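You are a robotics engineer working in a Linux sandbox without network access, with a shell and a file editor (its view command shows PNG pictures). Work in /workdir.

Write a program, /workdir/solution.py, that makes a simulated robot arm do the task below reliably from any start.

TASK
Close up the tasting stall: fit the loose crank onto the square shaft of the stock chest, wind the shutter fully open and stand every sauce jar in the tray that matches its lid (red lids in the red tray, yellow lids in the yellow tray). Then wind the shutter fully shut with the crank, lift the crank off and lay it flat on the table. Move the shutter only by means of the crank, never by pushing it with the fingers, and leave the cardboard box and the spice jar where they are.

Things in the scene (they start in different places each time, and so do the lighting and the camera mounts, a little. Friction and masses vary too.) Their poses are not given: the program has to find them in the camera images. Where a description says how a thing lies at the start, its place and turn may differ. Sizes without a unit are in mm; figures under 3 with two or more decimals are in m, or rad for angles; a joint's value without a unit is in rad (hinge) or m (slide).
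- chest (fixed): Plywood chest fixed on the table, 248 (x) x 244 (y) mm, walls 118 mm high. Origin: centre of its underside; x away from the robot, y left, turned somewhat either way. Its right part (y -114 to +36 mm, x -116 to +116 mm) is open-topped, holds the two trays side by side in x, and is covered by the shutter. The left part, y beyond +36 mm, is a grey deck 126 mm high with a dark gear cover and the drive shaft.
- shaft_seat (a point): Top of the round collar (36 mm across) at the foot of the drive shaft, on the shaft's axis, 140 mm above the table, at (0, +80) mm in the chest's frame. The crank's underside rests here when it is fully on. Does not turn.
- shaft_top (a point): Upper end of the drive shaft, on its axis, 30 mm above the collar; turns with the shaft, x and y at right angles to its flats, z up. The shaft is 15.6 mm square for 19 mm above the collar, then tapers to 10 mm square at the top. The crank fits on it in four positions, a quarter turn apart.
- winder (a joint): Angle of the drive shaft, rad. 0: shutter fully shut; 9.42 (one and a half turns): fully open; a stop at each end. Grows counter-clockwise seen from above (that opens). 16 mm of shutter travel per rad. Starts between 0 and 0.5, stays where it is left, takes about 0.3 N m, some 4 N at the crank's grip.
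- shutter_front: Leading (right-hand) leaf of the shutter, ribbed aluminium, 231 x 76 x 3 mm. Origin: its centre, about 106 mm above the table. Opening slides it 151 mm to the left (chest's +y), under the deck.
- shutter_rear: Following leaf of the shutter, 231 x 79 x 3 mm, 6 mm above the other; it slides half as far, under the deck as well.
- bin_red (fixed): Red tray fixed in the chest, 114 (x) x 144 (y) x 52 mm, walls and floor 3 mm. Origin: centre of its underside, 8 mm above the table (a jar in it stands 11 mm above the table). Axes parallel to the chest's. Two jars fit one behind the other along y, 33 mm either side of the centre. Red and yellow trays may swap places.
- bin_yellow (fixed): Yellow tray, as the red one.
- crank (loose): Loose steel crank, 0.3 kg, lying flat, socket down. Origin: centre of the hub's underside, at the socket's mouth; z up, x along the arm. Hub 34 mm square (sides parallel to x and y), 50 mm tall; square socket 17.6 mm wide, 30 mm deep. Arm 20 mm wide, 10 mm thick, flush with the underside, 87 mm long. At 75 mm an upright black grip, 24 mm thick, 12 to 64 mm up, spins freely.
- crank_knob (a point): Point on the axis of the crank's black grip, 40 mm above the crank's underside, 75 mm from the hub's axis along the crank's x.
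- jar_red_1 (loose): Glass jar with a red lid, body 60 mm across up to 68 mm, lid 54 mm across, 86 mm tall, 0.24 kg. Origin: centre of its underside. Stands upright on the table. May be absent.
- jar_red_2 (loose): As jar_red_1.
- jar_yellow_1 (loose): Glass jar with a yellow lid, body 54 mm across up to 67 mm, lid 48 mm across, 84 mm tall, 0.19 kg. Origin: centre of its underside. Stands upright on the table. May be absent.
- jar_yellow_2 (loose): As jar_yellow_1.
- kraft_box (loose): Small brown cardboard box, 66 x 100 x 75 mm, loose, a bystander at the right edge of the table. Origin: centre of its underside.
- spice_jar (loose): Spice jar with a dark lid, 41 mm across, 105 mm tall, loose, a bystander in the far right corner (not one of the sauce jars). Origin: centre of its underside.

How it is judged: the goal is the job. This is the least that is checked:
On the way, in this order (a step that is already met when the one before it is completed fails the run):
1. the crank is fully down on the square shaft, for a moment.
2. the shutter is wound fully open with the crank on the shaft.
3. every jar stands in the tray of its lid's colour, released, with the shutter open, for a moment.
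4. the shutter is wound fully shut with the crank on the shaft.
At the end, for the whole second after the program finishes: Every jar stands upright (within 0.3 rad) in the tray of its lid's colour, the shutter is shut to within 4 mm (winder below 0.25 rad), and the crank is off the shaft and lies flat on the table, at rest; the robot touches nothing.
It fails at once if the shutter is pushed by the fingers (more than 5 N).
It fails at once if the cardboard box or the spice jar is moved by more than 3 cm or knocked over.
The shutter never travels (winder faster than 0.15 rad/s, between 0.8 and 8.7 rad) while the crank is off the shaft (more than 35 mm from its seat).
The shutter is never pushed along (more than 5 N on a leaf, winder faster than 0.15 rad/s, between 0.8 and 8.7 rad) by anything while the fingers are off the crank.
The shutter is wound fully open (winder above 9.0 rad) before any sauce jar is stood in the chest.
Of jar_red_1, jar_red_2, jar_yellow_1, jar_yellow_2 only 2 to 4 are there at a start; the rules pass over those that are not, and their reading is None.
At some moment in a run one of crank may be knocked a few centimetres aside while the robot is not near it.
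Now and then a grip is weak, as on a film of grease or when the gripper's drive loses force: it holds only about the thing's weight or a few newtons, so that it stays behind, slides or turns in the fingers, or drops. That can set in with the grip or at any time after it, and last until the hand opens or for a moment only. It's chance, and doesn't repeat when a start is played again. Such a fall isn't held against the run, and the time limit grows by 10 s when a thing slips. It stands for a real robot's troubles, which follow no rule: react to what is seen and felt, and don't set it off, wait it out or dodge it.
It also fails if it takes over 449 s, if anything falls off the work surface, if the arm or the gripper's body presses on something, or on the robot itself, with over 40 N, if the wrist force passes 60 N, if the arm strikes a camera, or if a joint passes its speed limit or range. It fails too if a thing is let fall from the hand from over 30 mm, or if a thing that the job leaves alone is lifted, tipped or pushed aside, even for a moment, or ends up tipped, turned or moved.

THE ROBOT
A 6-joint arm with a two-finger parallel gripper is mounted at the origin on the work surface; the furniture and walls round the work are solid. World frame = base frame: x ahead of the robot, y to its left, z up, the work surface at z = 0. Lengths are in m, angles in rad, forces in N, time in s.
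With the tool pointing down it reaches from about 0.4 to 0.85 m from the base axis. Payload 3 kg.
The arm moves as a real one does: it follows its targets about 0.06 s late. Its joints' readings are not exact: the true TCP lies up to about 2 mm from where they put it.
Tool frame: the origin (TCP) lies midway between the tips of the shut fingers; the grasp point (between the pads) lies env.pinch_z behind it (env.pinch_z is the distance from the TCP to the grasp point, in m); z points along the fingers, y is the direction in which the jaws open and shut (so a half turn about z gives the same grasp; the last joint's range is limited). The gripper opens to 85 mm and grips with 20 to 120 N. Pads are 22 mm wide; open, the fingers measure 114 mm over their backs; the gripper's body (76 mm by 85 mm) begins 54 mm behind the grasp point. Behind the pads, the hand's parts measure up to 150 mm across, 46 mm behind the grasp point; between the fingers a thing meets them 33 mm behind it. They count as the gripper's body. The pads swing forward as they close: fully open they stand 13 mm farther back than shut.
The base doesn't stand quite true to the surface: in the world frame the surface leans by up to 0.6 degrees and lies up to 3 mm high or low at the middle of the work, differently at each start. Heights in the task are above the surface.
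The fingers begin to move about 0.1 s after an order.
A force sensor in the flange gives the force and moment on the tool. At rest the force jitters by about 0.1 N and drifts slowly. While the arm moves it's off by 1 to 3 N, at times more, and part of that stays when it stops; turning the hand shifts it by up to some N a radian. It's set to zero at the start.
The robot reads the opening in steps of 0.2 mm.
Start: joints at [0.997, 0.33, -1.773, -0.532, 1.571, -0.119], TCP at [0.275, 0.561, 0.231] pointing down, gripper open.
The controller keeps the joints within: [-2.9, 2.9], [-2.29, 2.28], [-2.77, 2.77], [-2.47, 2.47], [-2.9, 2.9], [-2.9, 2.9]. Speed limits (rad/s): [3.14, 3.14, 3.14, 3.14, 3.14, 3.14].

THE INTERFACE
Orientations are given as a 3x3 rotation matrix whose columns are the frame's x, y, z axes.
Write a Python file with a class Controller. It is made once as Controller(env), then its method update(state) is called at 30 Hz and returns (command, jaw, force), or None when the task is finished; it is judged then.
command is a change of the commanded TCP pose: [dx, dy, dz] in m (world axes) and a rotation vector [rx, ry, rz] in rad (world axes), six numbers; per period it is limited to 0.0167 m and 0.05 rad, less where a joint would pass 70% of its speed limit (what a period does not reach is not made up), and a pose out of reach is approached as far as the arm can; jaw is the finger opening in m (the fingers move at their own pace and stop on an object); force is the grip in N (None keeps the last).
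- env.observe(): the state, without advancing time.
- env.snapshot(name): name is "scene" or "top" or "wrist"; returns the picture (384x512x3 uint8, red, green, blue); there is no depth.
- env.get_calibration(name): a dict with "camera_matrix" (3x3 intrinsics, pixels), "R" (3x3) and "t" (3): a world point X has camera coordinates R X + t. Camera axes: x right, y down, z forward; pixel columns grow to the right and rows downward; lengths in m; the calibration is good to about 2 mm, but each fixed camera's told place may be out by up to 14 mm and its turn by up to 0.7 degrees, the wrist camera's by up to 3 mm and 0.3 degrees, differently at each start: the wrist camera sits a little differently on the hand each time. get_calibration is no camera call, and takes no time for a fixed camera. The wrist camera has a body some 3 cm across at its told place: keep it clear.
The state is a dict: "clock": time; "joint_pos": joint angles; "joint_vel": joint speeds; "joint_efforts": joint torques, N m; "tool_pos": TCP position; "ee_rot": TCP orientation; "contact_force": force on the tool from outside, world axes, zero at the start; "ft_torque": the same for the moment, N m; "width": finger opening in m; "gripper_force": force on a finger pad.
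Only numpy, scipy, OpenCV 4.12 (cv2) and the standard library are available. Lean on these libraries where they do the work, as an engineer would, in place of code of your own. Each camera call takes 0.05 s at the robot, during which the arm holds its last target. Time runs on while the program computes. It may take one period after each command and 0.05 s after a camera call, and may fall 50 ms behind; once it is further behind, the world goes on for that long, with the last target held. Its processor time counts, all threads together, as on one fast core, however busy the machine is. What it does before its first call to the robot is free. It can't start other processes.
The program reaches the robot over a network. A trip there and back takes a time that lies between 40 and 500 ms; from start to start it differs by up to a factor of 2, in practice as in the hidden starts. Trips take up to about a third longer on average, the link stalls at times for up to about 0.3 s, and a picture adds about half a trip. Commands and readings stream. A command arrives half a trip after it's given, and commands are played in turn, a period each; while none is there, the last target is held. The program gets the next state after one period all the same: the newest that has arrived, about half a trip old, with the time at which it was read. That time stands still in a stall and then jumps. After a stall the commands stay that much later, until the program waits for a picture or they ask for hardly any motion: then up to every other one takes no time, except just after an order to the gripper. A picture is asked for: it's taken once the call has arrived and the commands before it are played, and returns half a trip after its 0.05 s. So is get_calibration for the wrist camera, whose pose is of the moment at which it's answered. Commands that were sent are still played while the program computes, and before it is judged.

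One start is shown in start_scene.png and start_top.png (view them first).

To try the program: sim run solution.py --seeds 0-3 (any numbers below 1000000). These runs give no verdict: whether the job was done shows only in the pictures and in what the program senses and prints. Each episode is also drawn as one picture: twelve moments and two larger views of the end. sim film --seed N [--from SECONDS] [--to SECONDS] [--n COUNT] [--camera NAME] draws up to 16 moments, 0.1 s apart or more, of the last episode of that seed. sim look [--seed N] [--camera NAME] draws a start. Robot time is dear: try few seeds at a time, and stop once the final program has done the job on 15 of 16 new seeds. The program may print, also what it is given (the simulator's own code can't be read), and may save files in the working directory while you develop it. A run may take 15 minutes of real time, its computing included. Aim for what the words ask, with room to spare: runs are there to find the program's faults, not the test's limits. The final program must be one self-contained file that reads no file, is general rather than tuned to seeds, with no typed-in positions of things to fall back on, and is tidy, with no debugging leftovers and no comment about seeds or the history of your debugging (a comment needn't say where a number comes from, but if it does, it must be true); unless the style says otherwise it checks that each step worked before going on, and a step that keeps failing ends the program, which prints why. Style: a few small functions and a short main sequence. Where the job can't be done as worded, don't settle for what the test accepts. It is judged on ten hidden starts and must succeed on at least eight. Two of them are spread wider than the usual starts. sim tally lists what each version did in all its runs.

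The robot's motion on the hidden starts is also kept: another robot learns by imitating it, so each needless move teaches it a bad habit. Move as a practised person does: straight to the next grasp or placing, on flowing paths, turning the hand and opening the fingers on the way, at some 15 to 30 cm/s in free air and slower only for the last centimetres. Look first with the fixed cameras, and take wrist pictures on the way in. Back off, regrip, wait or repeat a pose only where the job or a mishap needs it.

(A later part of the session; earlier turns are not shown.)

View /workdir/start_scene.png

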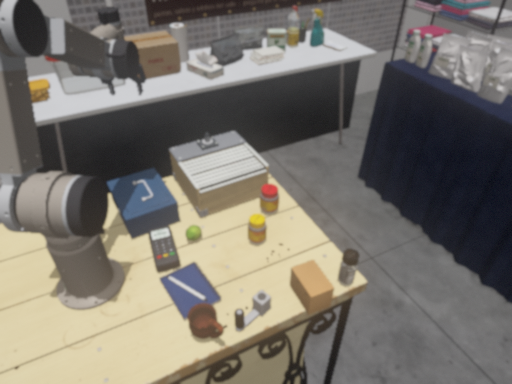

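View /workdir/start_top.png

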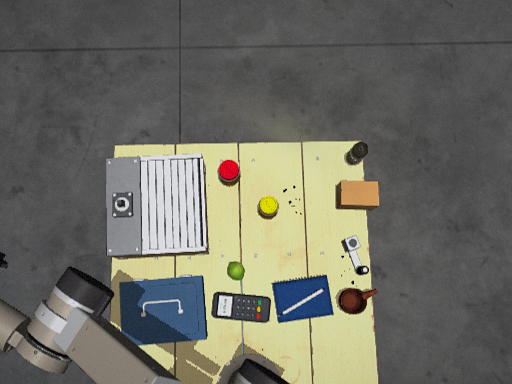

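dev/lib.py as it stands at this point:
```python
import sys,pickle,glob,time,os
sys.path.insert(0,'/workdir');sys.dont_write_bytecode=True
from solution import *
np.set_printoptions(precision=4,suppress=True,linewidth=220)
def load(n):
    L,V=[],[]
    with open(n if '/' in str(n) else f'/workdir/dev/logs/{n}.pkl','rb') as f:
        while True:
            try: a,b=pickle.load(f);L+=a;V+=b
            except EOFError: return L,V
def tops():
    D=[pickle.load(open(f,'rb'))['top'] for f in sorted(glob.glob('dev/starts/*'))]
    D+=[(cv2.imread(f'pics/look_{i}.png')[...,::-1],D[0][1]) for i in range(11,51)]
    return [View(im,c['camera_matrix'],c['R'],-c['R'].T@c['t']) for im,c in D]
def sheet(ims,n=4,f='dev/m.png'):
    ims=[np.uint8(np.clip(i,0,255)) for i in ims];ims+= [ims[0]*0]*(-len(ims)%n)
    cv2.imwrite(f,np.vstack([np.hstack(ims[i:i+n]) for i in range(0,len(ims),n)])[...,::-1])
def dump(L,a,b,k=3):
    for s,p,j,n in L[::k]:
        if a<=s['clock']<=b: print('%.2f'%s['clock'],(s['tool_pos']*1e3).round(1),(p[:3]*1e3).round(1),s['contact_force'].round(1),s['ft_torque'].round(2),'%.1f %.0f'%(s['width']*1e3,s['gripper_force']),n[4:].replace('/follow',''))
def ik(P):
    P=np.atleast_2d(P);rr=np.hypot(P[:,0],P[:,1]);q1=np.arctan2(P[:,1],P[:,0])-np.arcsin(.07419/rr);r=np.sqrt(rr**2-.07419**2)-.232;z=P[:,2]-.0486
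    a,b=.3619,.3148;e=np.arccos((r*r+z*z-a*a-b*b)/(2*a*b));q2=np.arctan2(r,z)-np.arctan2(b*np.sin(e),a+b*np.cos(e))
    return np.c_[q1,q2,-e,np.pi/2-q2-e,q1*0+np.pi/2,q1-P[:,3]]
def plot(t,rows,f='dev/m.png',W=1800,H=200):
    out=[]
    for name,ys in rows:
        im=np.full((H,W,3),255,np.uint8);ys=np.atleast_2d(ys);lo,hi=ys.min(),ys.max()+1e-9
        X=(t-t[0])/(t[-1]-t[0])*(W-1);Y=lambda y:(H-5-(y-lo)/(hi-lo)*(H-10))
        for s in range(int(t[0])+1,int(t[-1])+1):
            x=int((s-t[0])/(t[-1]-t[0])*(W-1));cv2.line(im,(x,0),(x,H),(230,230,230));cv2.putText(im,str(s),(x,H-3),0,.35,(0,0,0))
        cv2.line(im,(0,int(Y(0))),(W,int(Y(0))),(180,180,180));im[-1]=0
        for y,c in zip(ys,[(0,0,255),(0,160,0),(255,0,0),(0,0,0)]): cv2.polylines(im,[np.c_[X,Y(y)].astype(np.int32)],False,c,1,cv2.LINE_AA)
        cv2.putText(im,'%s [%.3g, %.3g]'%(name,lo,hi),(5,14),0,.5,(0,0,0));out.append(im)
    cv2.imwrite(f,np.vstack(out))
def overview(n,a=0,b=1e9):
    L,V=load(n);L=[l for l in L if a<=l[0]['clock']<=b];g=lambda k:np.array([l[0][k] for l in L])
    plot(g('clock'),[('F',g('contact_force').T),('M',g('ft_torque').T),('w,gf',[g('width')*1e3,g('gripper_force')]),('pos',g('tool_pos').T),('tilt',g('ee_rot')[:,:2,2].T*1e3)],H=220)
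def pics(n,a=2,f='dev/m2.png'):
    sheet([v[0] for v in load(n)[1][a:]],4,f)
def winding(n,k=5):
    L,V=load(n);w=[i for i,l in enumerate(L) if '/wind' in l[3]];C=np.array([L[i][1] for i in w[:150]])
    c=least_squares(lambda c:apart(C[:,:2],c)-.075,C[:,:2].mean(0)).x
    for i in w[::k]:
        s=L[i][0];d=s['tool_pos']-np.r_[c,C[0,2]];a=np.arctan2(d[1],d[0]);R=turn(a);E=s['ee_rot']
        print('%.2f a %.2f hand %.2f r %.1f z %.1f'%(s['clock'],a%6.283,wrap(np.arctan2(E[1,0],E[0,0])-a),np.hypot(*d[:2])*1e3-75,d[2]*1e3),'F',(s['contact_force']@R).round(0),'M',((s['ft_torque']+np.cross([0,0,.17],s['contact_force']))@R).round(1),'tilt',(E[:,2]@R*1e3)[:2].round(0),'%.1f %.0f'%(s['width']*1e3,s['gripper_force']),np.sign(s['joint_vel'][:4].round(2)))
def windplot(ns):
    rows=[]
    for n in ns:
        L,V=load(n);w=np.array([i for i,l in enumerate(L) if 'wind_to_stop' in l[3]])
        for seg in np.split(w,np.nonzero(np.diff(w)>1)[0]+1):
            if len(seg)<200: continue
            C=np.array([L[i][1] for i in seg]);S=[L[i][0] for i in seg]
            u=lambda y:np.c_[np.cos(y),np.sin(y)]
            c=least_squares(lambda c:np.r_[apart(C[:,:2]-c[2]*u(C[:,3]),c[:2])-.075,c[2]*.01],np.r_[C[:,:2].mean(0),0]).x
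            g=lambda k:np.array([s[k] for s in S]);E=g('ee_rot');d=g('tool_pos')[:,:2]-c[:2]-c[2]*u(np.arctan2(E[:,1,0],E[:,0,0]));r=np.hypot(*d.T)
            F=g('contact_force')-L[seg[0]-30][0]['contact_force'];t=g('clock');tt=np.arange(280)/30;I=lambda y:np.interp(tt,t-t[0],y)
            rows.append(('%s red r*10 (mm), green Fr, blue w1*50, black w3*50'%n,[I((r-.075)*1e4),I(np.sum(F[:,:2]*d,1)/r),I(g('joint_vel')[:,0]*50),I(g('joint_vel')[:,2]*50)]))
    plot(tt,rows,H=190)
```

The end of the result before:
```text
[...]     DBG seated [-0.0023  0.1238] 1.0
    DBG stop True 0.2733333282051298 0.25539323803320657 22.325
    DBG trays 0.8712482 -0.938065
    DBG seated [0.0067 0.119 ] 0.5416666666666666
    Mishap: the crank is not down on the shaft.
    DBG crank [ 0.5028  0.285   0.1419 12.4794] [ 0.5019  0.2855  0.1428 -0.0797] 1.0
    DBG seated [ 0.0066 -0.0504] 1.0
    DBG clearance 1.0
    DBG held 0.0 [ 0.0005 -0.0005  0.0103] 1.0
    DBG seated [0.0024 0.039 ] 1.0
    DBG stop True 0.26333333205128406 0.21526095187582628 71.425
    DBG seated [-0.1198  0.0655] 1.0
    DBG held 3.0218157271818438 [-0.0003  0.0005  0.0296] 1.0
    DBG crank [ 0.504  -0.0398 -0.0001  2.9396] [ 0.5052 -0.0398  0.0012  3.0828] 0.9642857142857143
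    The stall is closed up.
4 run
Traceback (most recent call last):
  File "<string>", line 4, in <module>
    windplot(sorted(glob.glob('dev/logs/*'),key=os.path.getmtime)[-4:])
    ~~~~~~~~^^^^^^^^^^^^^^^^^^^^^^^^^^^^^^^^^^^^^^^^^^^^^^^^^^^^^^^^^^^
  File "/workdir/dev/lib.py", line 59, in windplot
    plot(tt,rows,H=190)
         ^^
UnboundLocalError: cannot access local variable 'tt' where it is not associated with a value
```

```bash
cd /workdir; sed -i 's/len(seg)<200/len(seg)<120/; s/np.arange(280)/np.arange(200)/' dev/lib.py; mkdir -p dev/keep; cp dev/logs/* dev/keep/; dev/x "
windplot([791821,30985,153103,562866])
for n,a,b in ((791821,67.5,71.5),(153103,72.5,77)):
    print(n);dump(load(n)[0],a,b,4)
L,V=load(562866);i=np.argmax([np.linalg.norm(l[0]['contact_force']) for l in L]);t=L[i][0]['clock'];print();dump(L,t-1,t+.6,3)
ims=[]
for n,seat in ((791821,[0.4759,0.2712,0.1415,-0.1253]),(30985,[0.4809,0.2979,0.1404,-0.0686]),(153103,[0.5163,0.2873,0.1419,-0.039]),(562866,[0.5028,0.285,0.1419,-0.0822])):
    seat=np.array(seat)
    for v in load(n)[1][5:]:
        v=View(*v)
        if v.eye[2]<.32 and apart(v.eye,seat[:3])<.16:
            ims.append(v.rgb)
            for c in find_cranks(v,seat,[.14],.12,.001)[:1]:
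                yaw=c[3];q,k=fit_edges(v,v.grey,CRANK_EDGES,lambda q:(turn(yaw+q[3],q[4]),shifted(at(seat,yaw=yaw),*q[:3])[:3]),[-.001,0,.002,0,.07],(12,8,5,3,2));print(n,apart(v.eye,seat[:3]).round(3),q,k);measure_seated_crank(v,seat,yaw)
sheet(ims,4,'dev/m2.png')"
```

View /workdir/dev/m.png

View /workdir/dev/m2.png

```text
791821
67.62 [547.3 264.5 163. ] [515.1 266.3 164.7] [0.8 4.5 0.4] [ 0.13 -0.04 -0.05] 48.0 0 persist/put_crank_away/grip_on_shaft/move
67.72 [545.  262.8 162.4] [496.5 268.6 165.1] [ 0.2  3.4 -0.7] [ 0.1  -0.01 -0.04] 48.0 0 persist/put_crank_away/grip_on_shaft/move
67.89 [541.5 261.5 165.8] [484.2 270.2 165.4] [ 1.6  4.4 -0.7] [ 0.11 -0.08 -0.04] 48.0 0 persist/put_crank_away/grip_on_shaft/move
68.04 [525.2 263.6 165.9] [480.1 270.7 165.5] [ 1.7  4.3 -1.2] [ 0.12 -0.05 -0.03] 48.0 0 persist/put_crank_away/grip_on_shaft/move
68.17 [507.3 266.  166.3] [479.8 270.7 165.5] [-0.1  3.8 -0.5] [ 0.12 -0.01 -0.04] 48.0 0 persist/put_crank_away/grip_on_shaft/grip/wait
68.28 [492.5 268.  166.7] [479.8 270.7 165.5] [-0.   3.4  0.4] [ 0.11  0.01 -0.04] 48.0 0 persist/put_crank_away/grip_on_shaft/grip/wait
68.42 [482.4 269.8 166.6] [479.8 270.7 165.5] [0.6 4.3 1. ] [ 0.13  0.   -0.03] 48.0 0 persist/put_crank_away/grip_on_shaft/grip/wait
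68.55 [480.1 270.5 166.4] [479.8 270.7 165.5] [1.  4.9 0.4] [ 0.14 -0.03 -0.04] 48.0 0 persist/put_crank_away/grip_on_shaft/grip/wait
68.70 [480.  270.7 166.3] [479.8 270.7 165.5] [0.9 4.5 0.1] [ 0.14 -0.04 -0.04] 38.5 0 persist/put_crank_away/grip_on_shaft/grip/wait
69.41 [479.9 270.8 166.4] [479.5 270.8 165.3] [1.4 3.9 0.2] [ 0.05 -0.11 -0.05] 33.7 17 persist/put_crank_away/grip_on_shaft
69.54 [479.9 270.9 166.4] [478.5 270.9 164.8] [ 1.4  3.9 -0. ] [ 0.04 -0.1  -0.05] 33.7 17 persist/put_crank_away/grip_on_shaft
69.70 [479.9 270.9 166.4] [478.2 270.9 164.6] [ 1.2  4.  -0.2] [ 0.04 -0.09 -0.05] 33.7 17 persist/put_crank_away/grip_on_shaft
69.82 [480.5 271.1 167.3] [478.2 270.9 165. ] [ 1.7  3.4 -0.9] [ 0.03 -0.05 -0.04] 33.7 17 persist/put_crank_away/carry_crank/guarded/move
69.96 [480.5 271.5 169.1] [478.2 270.9 168.1] [ 0.2  3.1 -1.1] [ 0.06  0.01 -0.04] 33.7 16 persist/put_crank_away/carry_crank/guarded/move
70.09 [479.6 271.7 168.8] [478.2 270.9 175.3] [ 0.1  3.5 -1.1] [ 0.05  0.14 -0.04] 33.7 16 persist/put_crank_away/carry_crank/guarded/move
70.23 [479.4 271.7 168.2] [478.2 270.8 187.1] [0.3 3.9 0.6] [ 0.13  0.1  -0.02] 33.7 16 persist/put_crank_away/carry_crank/guarded/move
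70.37 [478.3 271.2 166.7] [477.1 265.6 203.5] [0.3 4.  0.4] [0.28 0.05 0.01] 33.7 17 persist/put_crank_away/carry_crank/guarded/move
70.50 [477.2 270.8 169.8] [473.3 246.3 215.1] [ 0.8  4.8 -1.9] [ 0.11  0.02 -0.04] 33.7 15 persist/put_crank_away/carry_crank/guarded/move
70.62 [477.8 271.  180.6] [467.  214.4 216.4] [ 0.8  3.4 -2. ] [ 0.06  0.08 -0.03] 33.5 17 persist/put_crank_away/carry_crank/guarded/move
70.72 [478.  269.6 190.9] [460.  179.3 214.3] [-0.   4.1 -1.4] [ 0.23  0.05 -0.01] 33.2 17 persist/put_crank_away/carry_crank/guarded/move
70.90 [475.3 253.2 211.8] [455.1 154.6 212.7] [-0.4  4.5  0.2] [ 0.2   0.05 -0.01] 6.4 0 persist/put_crank_away/carry_crank/guarded/check_hold
71.03 [470.  226.1 215.8] [454.7 152.8 212.6] [-0.4  4.7  0.8] [ 0.17  0.09 -0.02] 0.0 0 persist/put_crank_away/resume_with_crank/locate_crank/release/wait
71.17 [463.1 189.4 214.5] [454.7 152.8 212.6] [0.2 3.3 2.6] [ 0.15  0.06 -0.02] 0.0 0 persist/put_crank_away/resume_with_crank/locate_crank/release/wait
71.27 [458.1 164.6 212.9] [454.7 152.8 212.6] [ 0.2  1.3 -1. ] [ 0.05  0.08 -0.04] 0.0 0 persist/put_crank_away/resume_with_crank/locate_crank/release/wait
71.43 [454.3 152.1 211.8] [454.7 152.8 212.6] [-0.1  4.5 -1.2] [ 0.12  0.1  -0.03] 0.0 0 persist/put_crank_away/resume_with_crank/locate_crank/release/wait
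153103
72.53 [582.7 286.3 160. ] [537.1 286.5 164.7] [ 2.8 -3.2 -0.6] [-0.11 -0.04  0.14] 48.0 0 persist/put_crank_away/grip_on_shaft/move
72.66 [575.4 284.3 164.6] [524.7 287.  165.6] [ 2.4 -2.4  0.8] [-0.11 -0.08  0.14] 48.0 0 persist/put_crank_away/grip_on_shaft/move
72.77 [559.9 282.9 163.9] [520.6 287.1 165.9] [ 2.7 -3.9 -2.3] [-0.1  -0.08  0.15] 48.0 0 persist/put_crank_away/grip_on_shaft/move
72.92 [538.2 283.7 165.8] [520.3 287.1 165.9] [ 0.9 -2.6 -0.9] [-0.08 -0.04  0.12] 48.0 0 persist/put_crank_away/grip_on_shaft/grip/wait
73.05 [526.6 284.7 166.5] [520.3 287.1 165.9] [ 2.6 -3.1 -0.6] [-0.1  -0.04  0.14] 48.0 0 persist/put_crank_away/grip_on_shaft/grip/wait
73.19 [521.5 286.  166.7] [520.3 287.1 165.9] [ 2.6 -2.9  0.5] [-0.1  -0.05  0.14] 48.0 0 persist/put_crank_away/grip_on_shaft/grip/wait
73.33 [520.8 286.7 166.6] [520.3 287.1 165.9] [ 1.8 -3.3  0.6] [-0.1  -0.05  0.14] 48.0 0 persist/put_crank_away/grip_on_shaft/grip/wait
73.45 [520.7 287.1 166.8] [520.3 287.1 165.9] [ 4.2 -4.1  1.3] [-0.22 -0.25  0.13] 33.5 25 persist/put_crank_away/grip_on_shaft
74.05 [520.7 287.3 166.8] [520.1 287.2 166.4] [ 2.7 -3.7 -0.2] [-0.15 -0.1   0.13] 33.5 26 persist/put_crank_away/grip_on_shaft
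74.20 [520.4 287.7 166.8] [519.6 287.2 167.1] [ 3.  -4.   0.1] [-0.19 -0.2   0.12] 33.5 26 persist/put_crank_away/grip_on_shaft
74.33 [520.4 287.8 166.8] [519.5 287.2 167.3] [ 3.  -3.5  0. ] [-0.18 -0.2   0.12] 33.5 26 persist/put_crank_away/carry_crank/guarded/move
74.47 [519.4 287.2 166.9] [519.5 287.2 169.7] [26.2 -0.4  9. ] [ 0.57 -4.67  0.07] 33.5 25 persist/put_crank_away/resume_with_crank/locate_crank/release/wait
74.58 [518.7 287.3 167. ] [519.5 287.2 169.7] [26.  -3.1  4.6] [-0.1  -4.59  0.14] 33.5 24 persist/put_crank_away/resume_with_crank/locate_crank/release/wait
74.73 [519.1 288.3 169.1] [519.5 287.2 169.7] [ 8.3 -8.2 -4.3] [-0.93 -1.24  0.17] 33.5 25 persist/put_crank_away/resume_with_crank/locate_crank/release/wait
74.86 [518.7 288.9 169.6] [519.5 287.2 169.8] [ 2.2 -3.5 -0.2] [-0.08 -0.07  0.14] 39.4 0 persist/put_crank_away/resume_with_crank/locate_crank/move
75.00 [518.  288.8 169.2] [519.5 287.2 173. ] [ 2.7 -3.6 -0.2] [-0.09 -0.11  0.16] 48.0 0 persist/put_crank_away/resume_with_crank/locate_crank/move
75.12 [518.2 288.8 169.5] [519.4 287.1 188.9] [ 2.5 -3.3  0.5] [-0.08 -0.11  0.14] 48.0 0 persist/put_crank_away/resume_with_crank/locate_crank/move
75.27 [519.8 289.5 171.8] [517.6 286.  219.1] [ 1.6 -3.6 -1.2] [-0.09 -0.08  0.13] 48.0 0 persist/put_crank_away/resume_with_crank/locate_crank/move
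75.39 [521.3 290.  179.8] [511.8 282.5 253.1] [ 2.4 -2.6  0.7] [-0.04 -0.13  0.12] 48.0 0 persist/put_crank_away/resume_with_crank/locate_crank/move
75.53 [517.5 287.8 197.7] [504.6 278.2 279.8] [ 1.5 -4.9 -0.8] [-0.09 -0.05  0.12] 48.0 0 persist/put_crank_away/resume_with_crank/locate_crank/move
75.67 [516.4 283.1 230.6] [501.  276.  291.9] [ 2.9 -3.6 -0.7] [-0.11 -0.09  0.11] 48.0 0 persist/put_crank_away/resume_with_crank/locate_crank/move
75.79 [510.7 278.6 261.5] [500.5 275.7 293.7] [ 1.5 -3.4 -1.1] [-0.06 -0.09  0.12] 48.0 0 persist/put_crank_away/resume_with_crank/locate_crank/move
75.93 [504.2 274.8 285.4] [500.5 275.7 293.8] [ 3.2 -3.5  1. ] [-0.11 -0.08  0.15] 48.0 0 persist/put_crank_away/resume_with_crank/locate_crank/wrist_view/wait
76.07 [501.8 273.5 293. ] [500.5 275.7 293.8] [ 2.  -2.6  0. ] [-0.08 -0.08  0.13] 48.0 0 persist/put_crank_away/resume_with_crank/locate_crank/wrist_view/wait
76.19 [501.7 273.2 293.7] [500.5 275.7 293.8] [ 2.6 -2.8 -0.1] [-0.08 -0.07  0.13] 48.0 0 persist/put_crank_away/resume_with_crank/locate_crank/wrist_view/wait
76.89 [500.9 275.4 294.4] [500.8 275.9 293.2] [ 2.2 -3.6 -0.6] [-0.09 -0.09  0.14] 48.0 0 persist/put_crank_away/pick_crank/guarded/move

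39.02 [542.  196.2 146.1] [541.6 195.5 100.8] [-3.2 -3.2 -1.7] [-0.06  0.08 -0.06] 50.6 27 persist/stow_jars/place_jar/guarded/move
39.12 [542.  196.2 131.2] [541.6 195.5  94.8] [-2.9 -1.1 -1.6] [-0.08  0.07 -0.07] 50.6 27 persist/stow_jars/place_jar/guarded/move
39.23 [542.  196.2 117. ] [541.6 195.5  90.9] [-3.3 -3.3 -2.3] [-0.07  0.08 -0.07] 50.6 27 persist/stow_jars/place_jar/guarded/move
39.31 [541.9 196.2 107.3] [541.6 195.5  87.4] [-4.  -2.3 -1.7] [-0.06  0.09 -0.06] 50.6 27 persist/stow_jars/place_jar/guarded/move
39.42 [542.  196.2  98.2] [541.6 195.5  84.3] [-3.5 -3.  -1.7] [-0.05  0.08 -0.06] 50.6 27 persist/stow_jars/place_jar/guarded/move
39.52 [541.8 196.3  93.3] [541.6 195.5  82.3] [-3.5 -3.4 -2.3] [-0.06  0.08 -0.07] 50.6 27 persist/stow_jars/place_jar/guarded/move
39.62 [541.7 196.2  89.6] [541.6 195.5  81.4] [-4.7 -3.5 -1.6] [-0.08  0.1  -0.07] 50.6 27 persist/stow_jars/place_jar/guarded/move
39.73 [542.3 196.3  87. ] [541.6 195.5  81.2] [-6.8 -2.9 17.2] [ 0.01  0.5  -0.07] 50.6 29 persist/stow_jars/place_jar/guarded/move
39.81 [543.6 196.6  86.7] [541.6 195.5  81.2] [-10.   -3.2  36.1] [-0.12  1.35 -0.09] 50.6 31 persist/stow_jars/place_jar/release/wait
39.90 [544.6 196.8  86.7] [541.6 195.5  81.2] [-12.8  -3.5  47.5] [-0.31  1.99 -0.09] 50.6 32 persist/stow_jars/place_jar/release/wait
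40.02 [544.9 196.9  86.6] [541.6 195.5  81.2] [-13.1  -3.9  50.4] [-0.36  2.13 -0.09] 50.6 33 persist/stow_jars/place_jar/release/wait
40.11 [544.9 196.9  86.7] [541.6 195.5  81.2] [-13.1  -4.   50. ] [-0.36  2.12 -0.09] 50.6 33 persist/stow_jars/place_jar/release/wait
40.21 [543.5 196.6  84.2] [541.6 195.5  81.9] [-3.8 -2.6  0.9] [-0.09  0.08 -0.05] 62.3 0 persist/stow_jars/pick_jar/move
40.32 [543.2 196.5  83.5] [541.6 195.5  86.9] [-3.9 -3.3  0.2] [-0.07  0.09 -0.06] 64.0 0 persist/stow_jars/pick_jar/move
40.42 [543.1 196.5  83.3] [541.6 195.5 100.4] [-3.6 -3.5  0.4] [-0.07  0.08 -0.06] 64.0 0 persist/stow_jars/pick_jar/move
40.50 [541.9 196.2  82.1] [541.7 194.9 121.8] [-3.7 -4.2  0.2] [-0.08  0.07 -0.07] 64.0 0 persist/stow_jars/pick_jar/move
791821 0.147 [-0.0113  0.0333  0.0462 -0.0943  0.3328] 0.0
Traceback (most recent call last):
  File "<string>", line 17, in <module>
    yaw=c[3];q,k=fit_edges(v,v.grey,CRANK_EDGES,lambda q:(turn(yaw+q[3],q[4]),shifted(at(seat,yaw=yaw),*q[:3])[:3]),[-.001,0,.002,0,.07],(12,8,5,3,2));print(n,apart(v.eye,seat[:3]).round(3),q,k);measure_seated_crank(v,seat,yaw)
                                                                                                                                                                                                   ~~~~~~~~~~~~~~~~~~~~^^^^^^^^^^^^
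  File "/workdir/solution.py", line 367, in measure_seated_crank
    seen, quality = max(map(fit, (0.05, 0.12)), key=lambda result: result[1])
                    ~~~^^^^^^^^^^^^^^^^^^^^^^^^^^^^^^^^^^^^^^^^^^^^^^^^^^^^^^
  File "/workdir/solution.py", line 366, in fit
    return fit_edges(view, view.grey, edges, lambda q: sagging(seat, *q), [yaw, sag], (8, 5, 4), slack=2.5)
  File "/workdir/solution.py", line 254, in fit_edges
    profile = cv2.blur(cv2.remap(image, probes, None, cv2.INTER_CUBIC, borderMode=cv2.BORDER_REPLICATE), (7, 1))
                       ~~~~~~~~~^^^^^^^^^^^^^^^^^^^^^^^^^^^^^^^^^^^^^^^^^^^^^^^^^^^^^^^^^^^^^^^^^^^^^^^
cv2.error: OpenCV(4.12.0) /io/opencv/modules/imgproc/src/imgwarp.cpp:1703: error: (-215:Assertion failed) !_map1.empty() in function 'remap'
```

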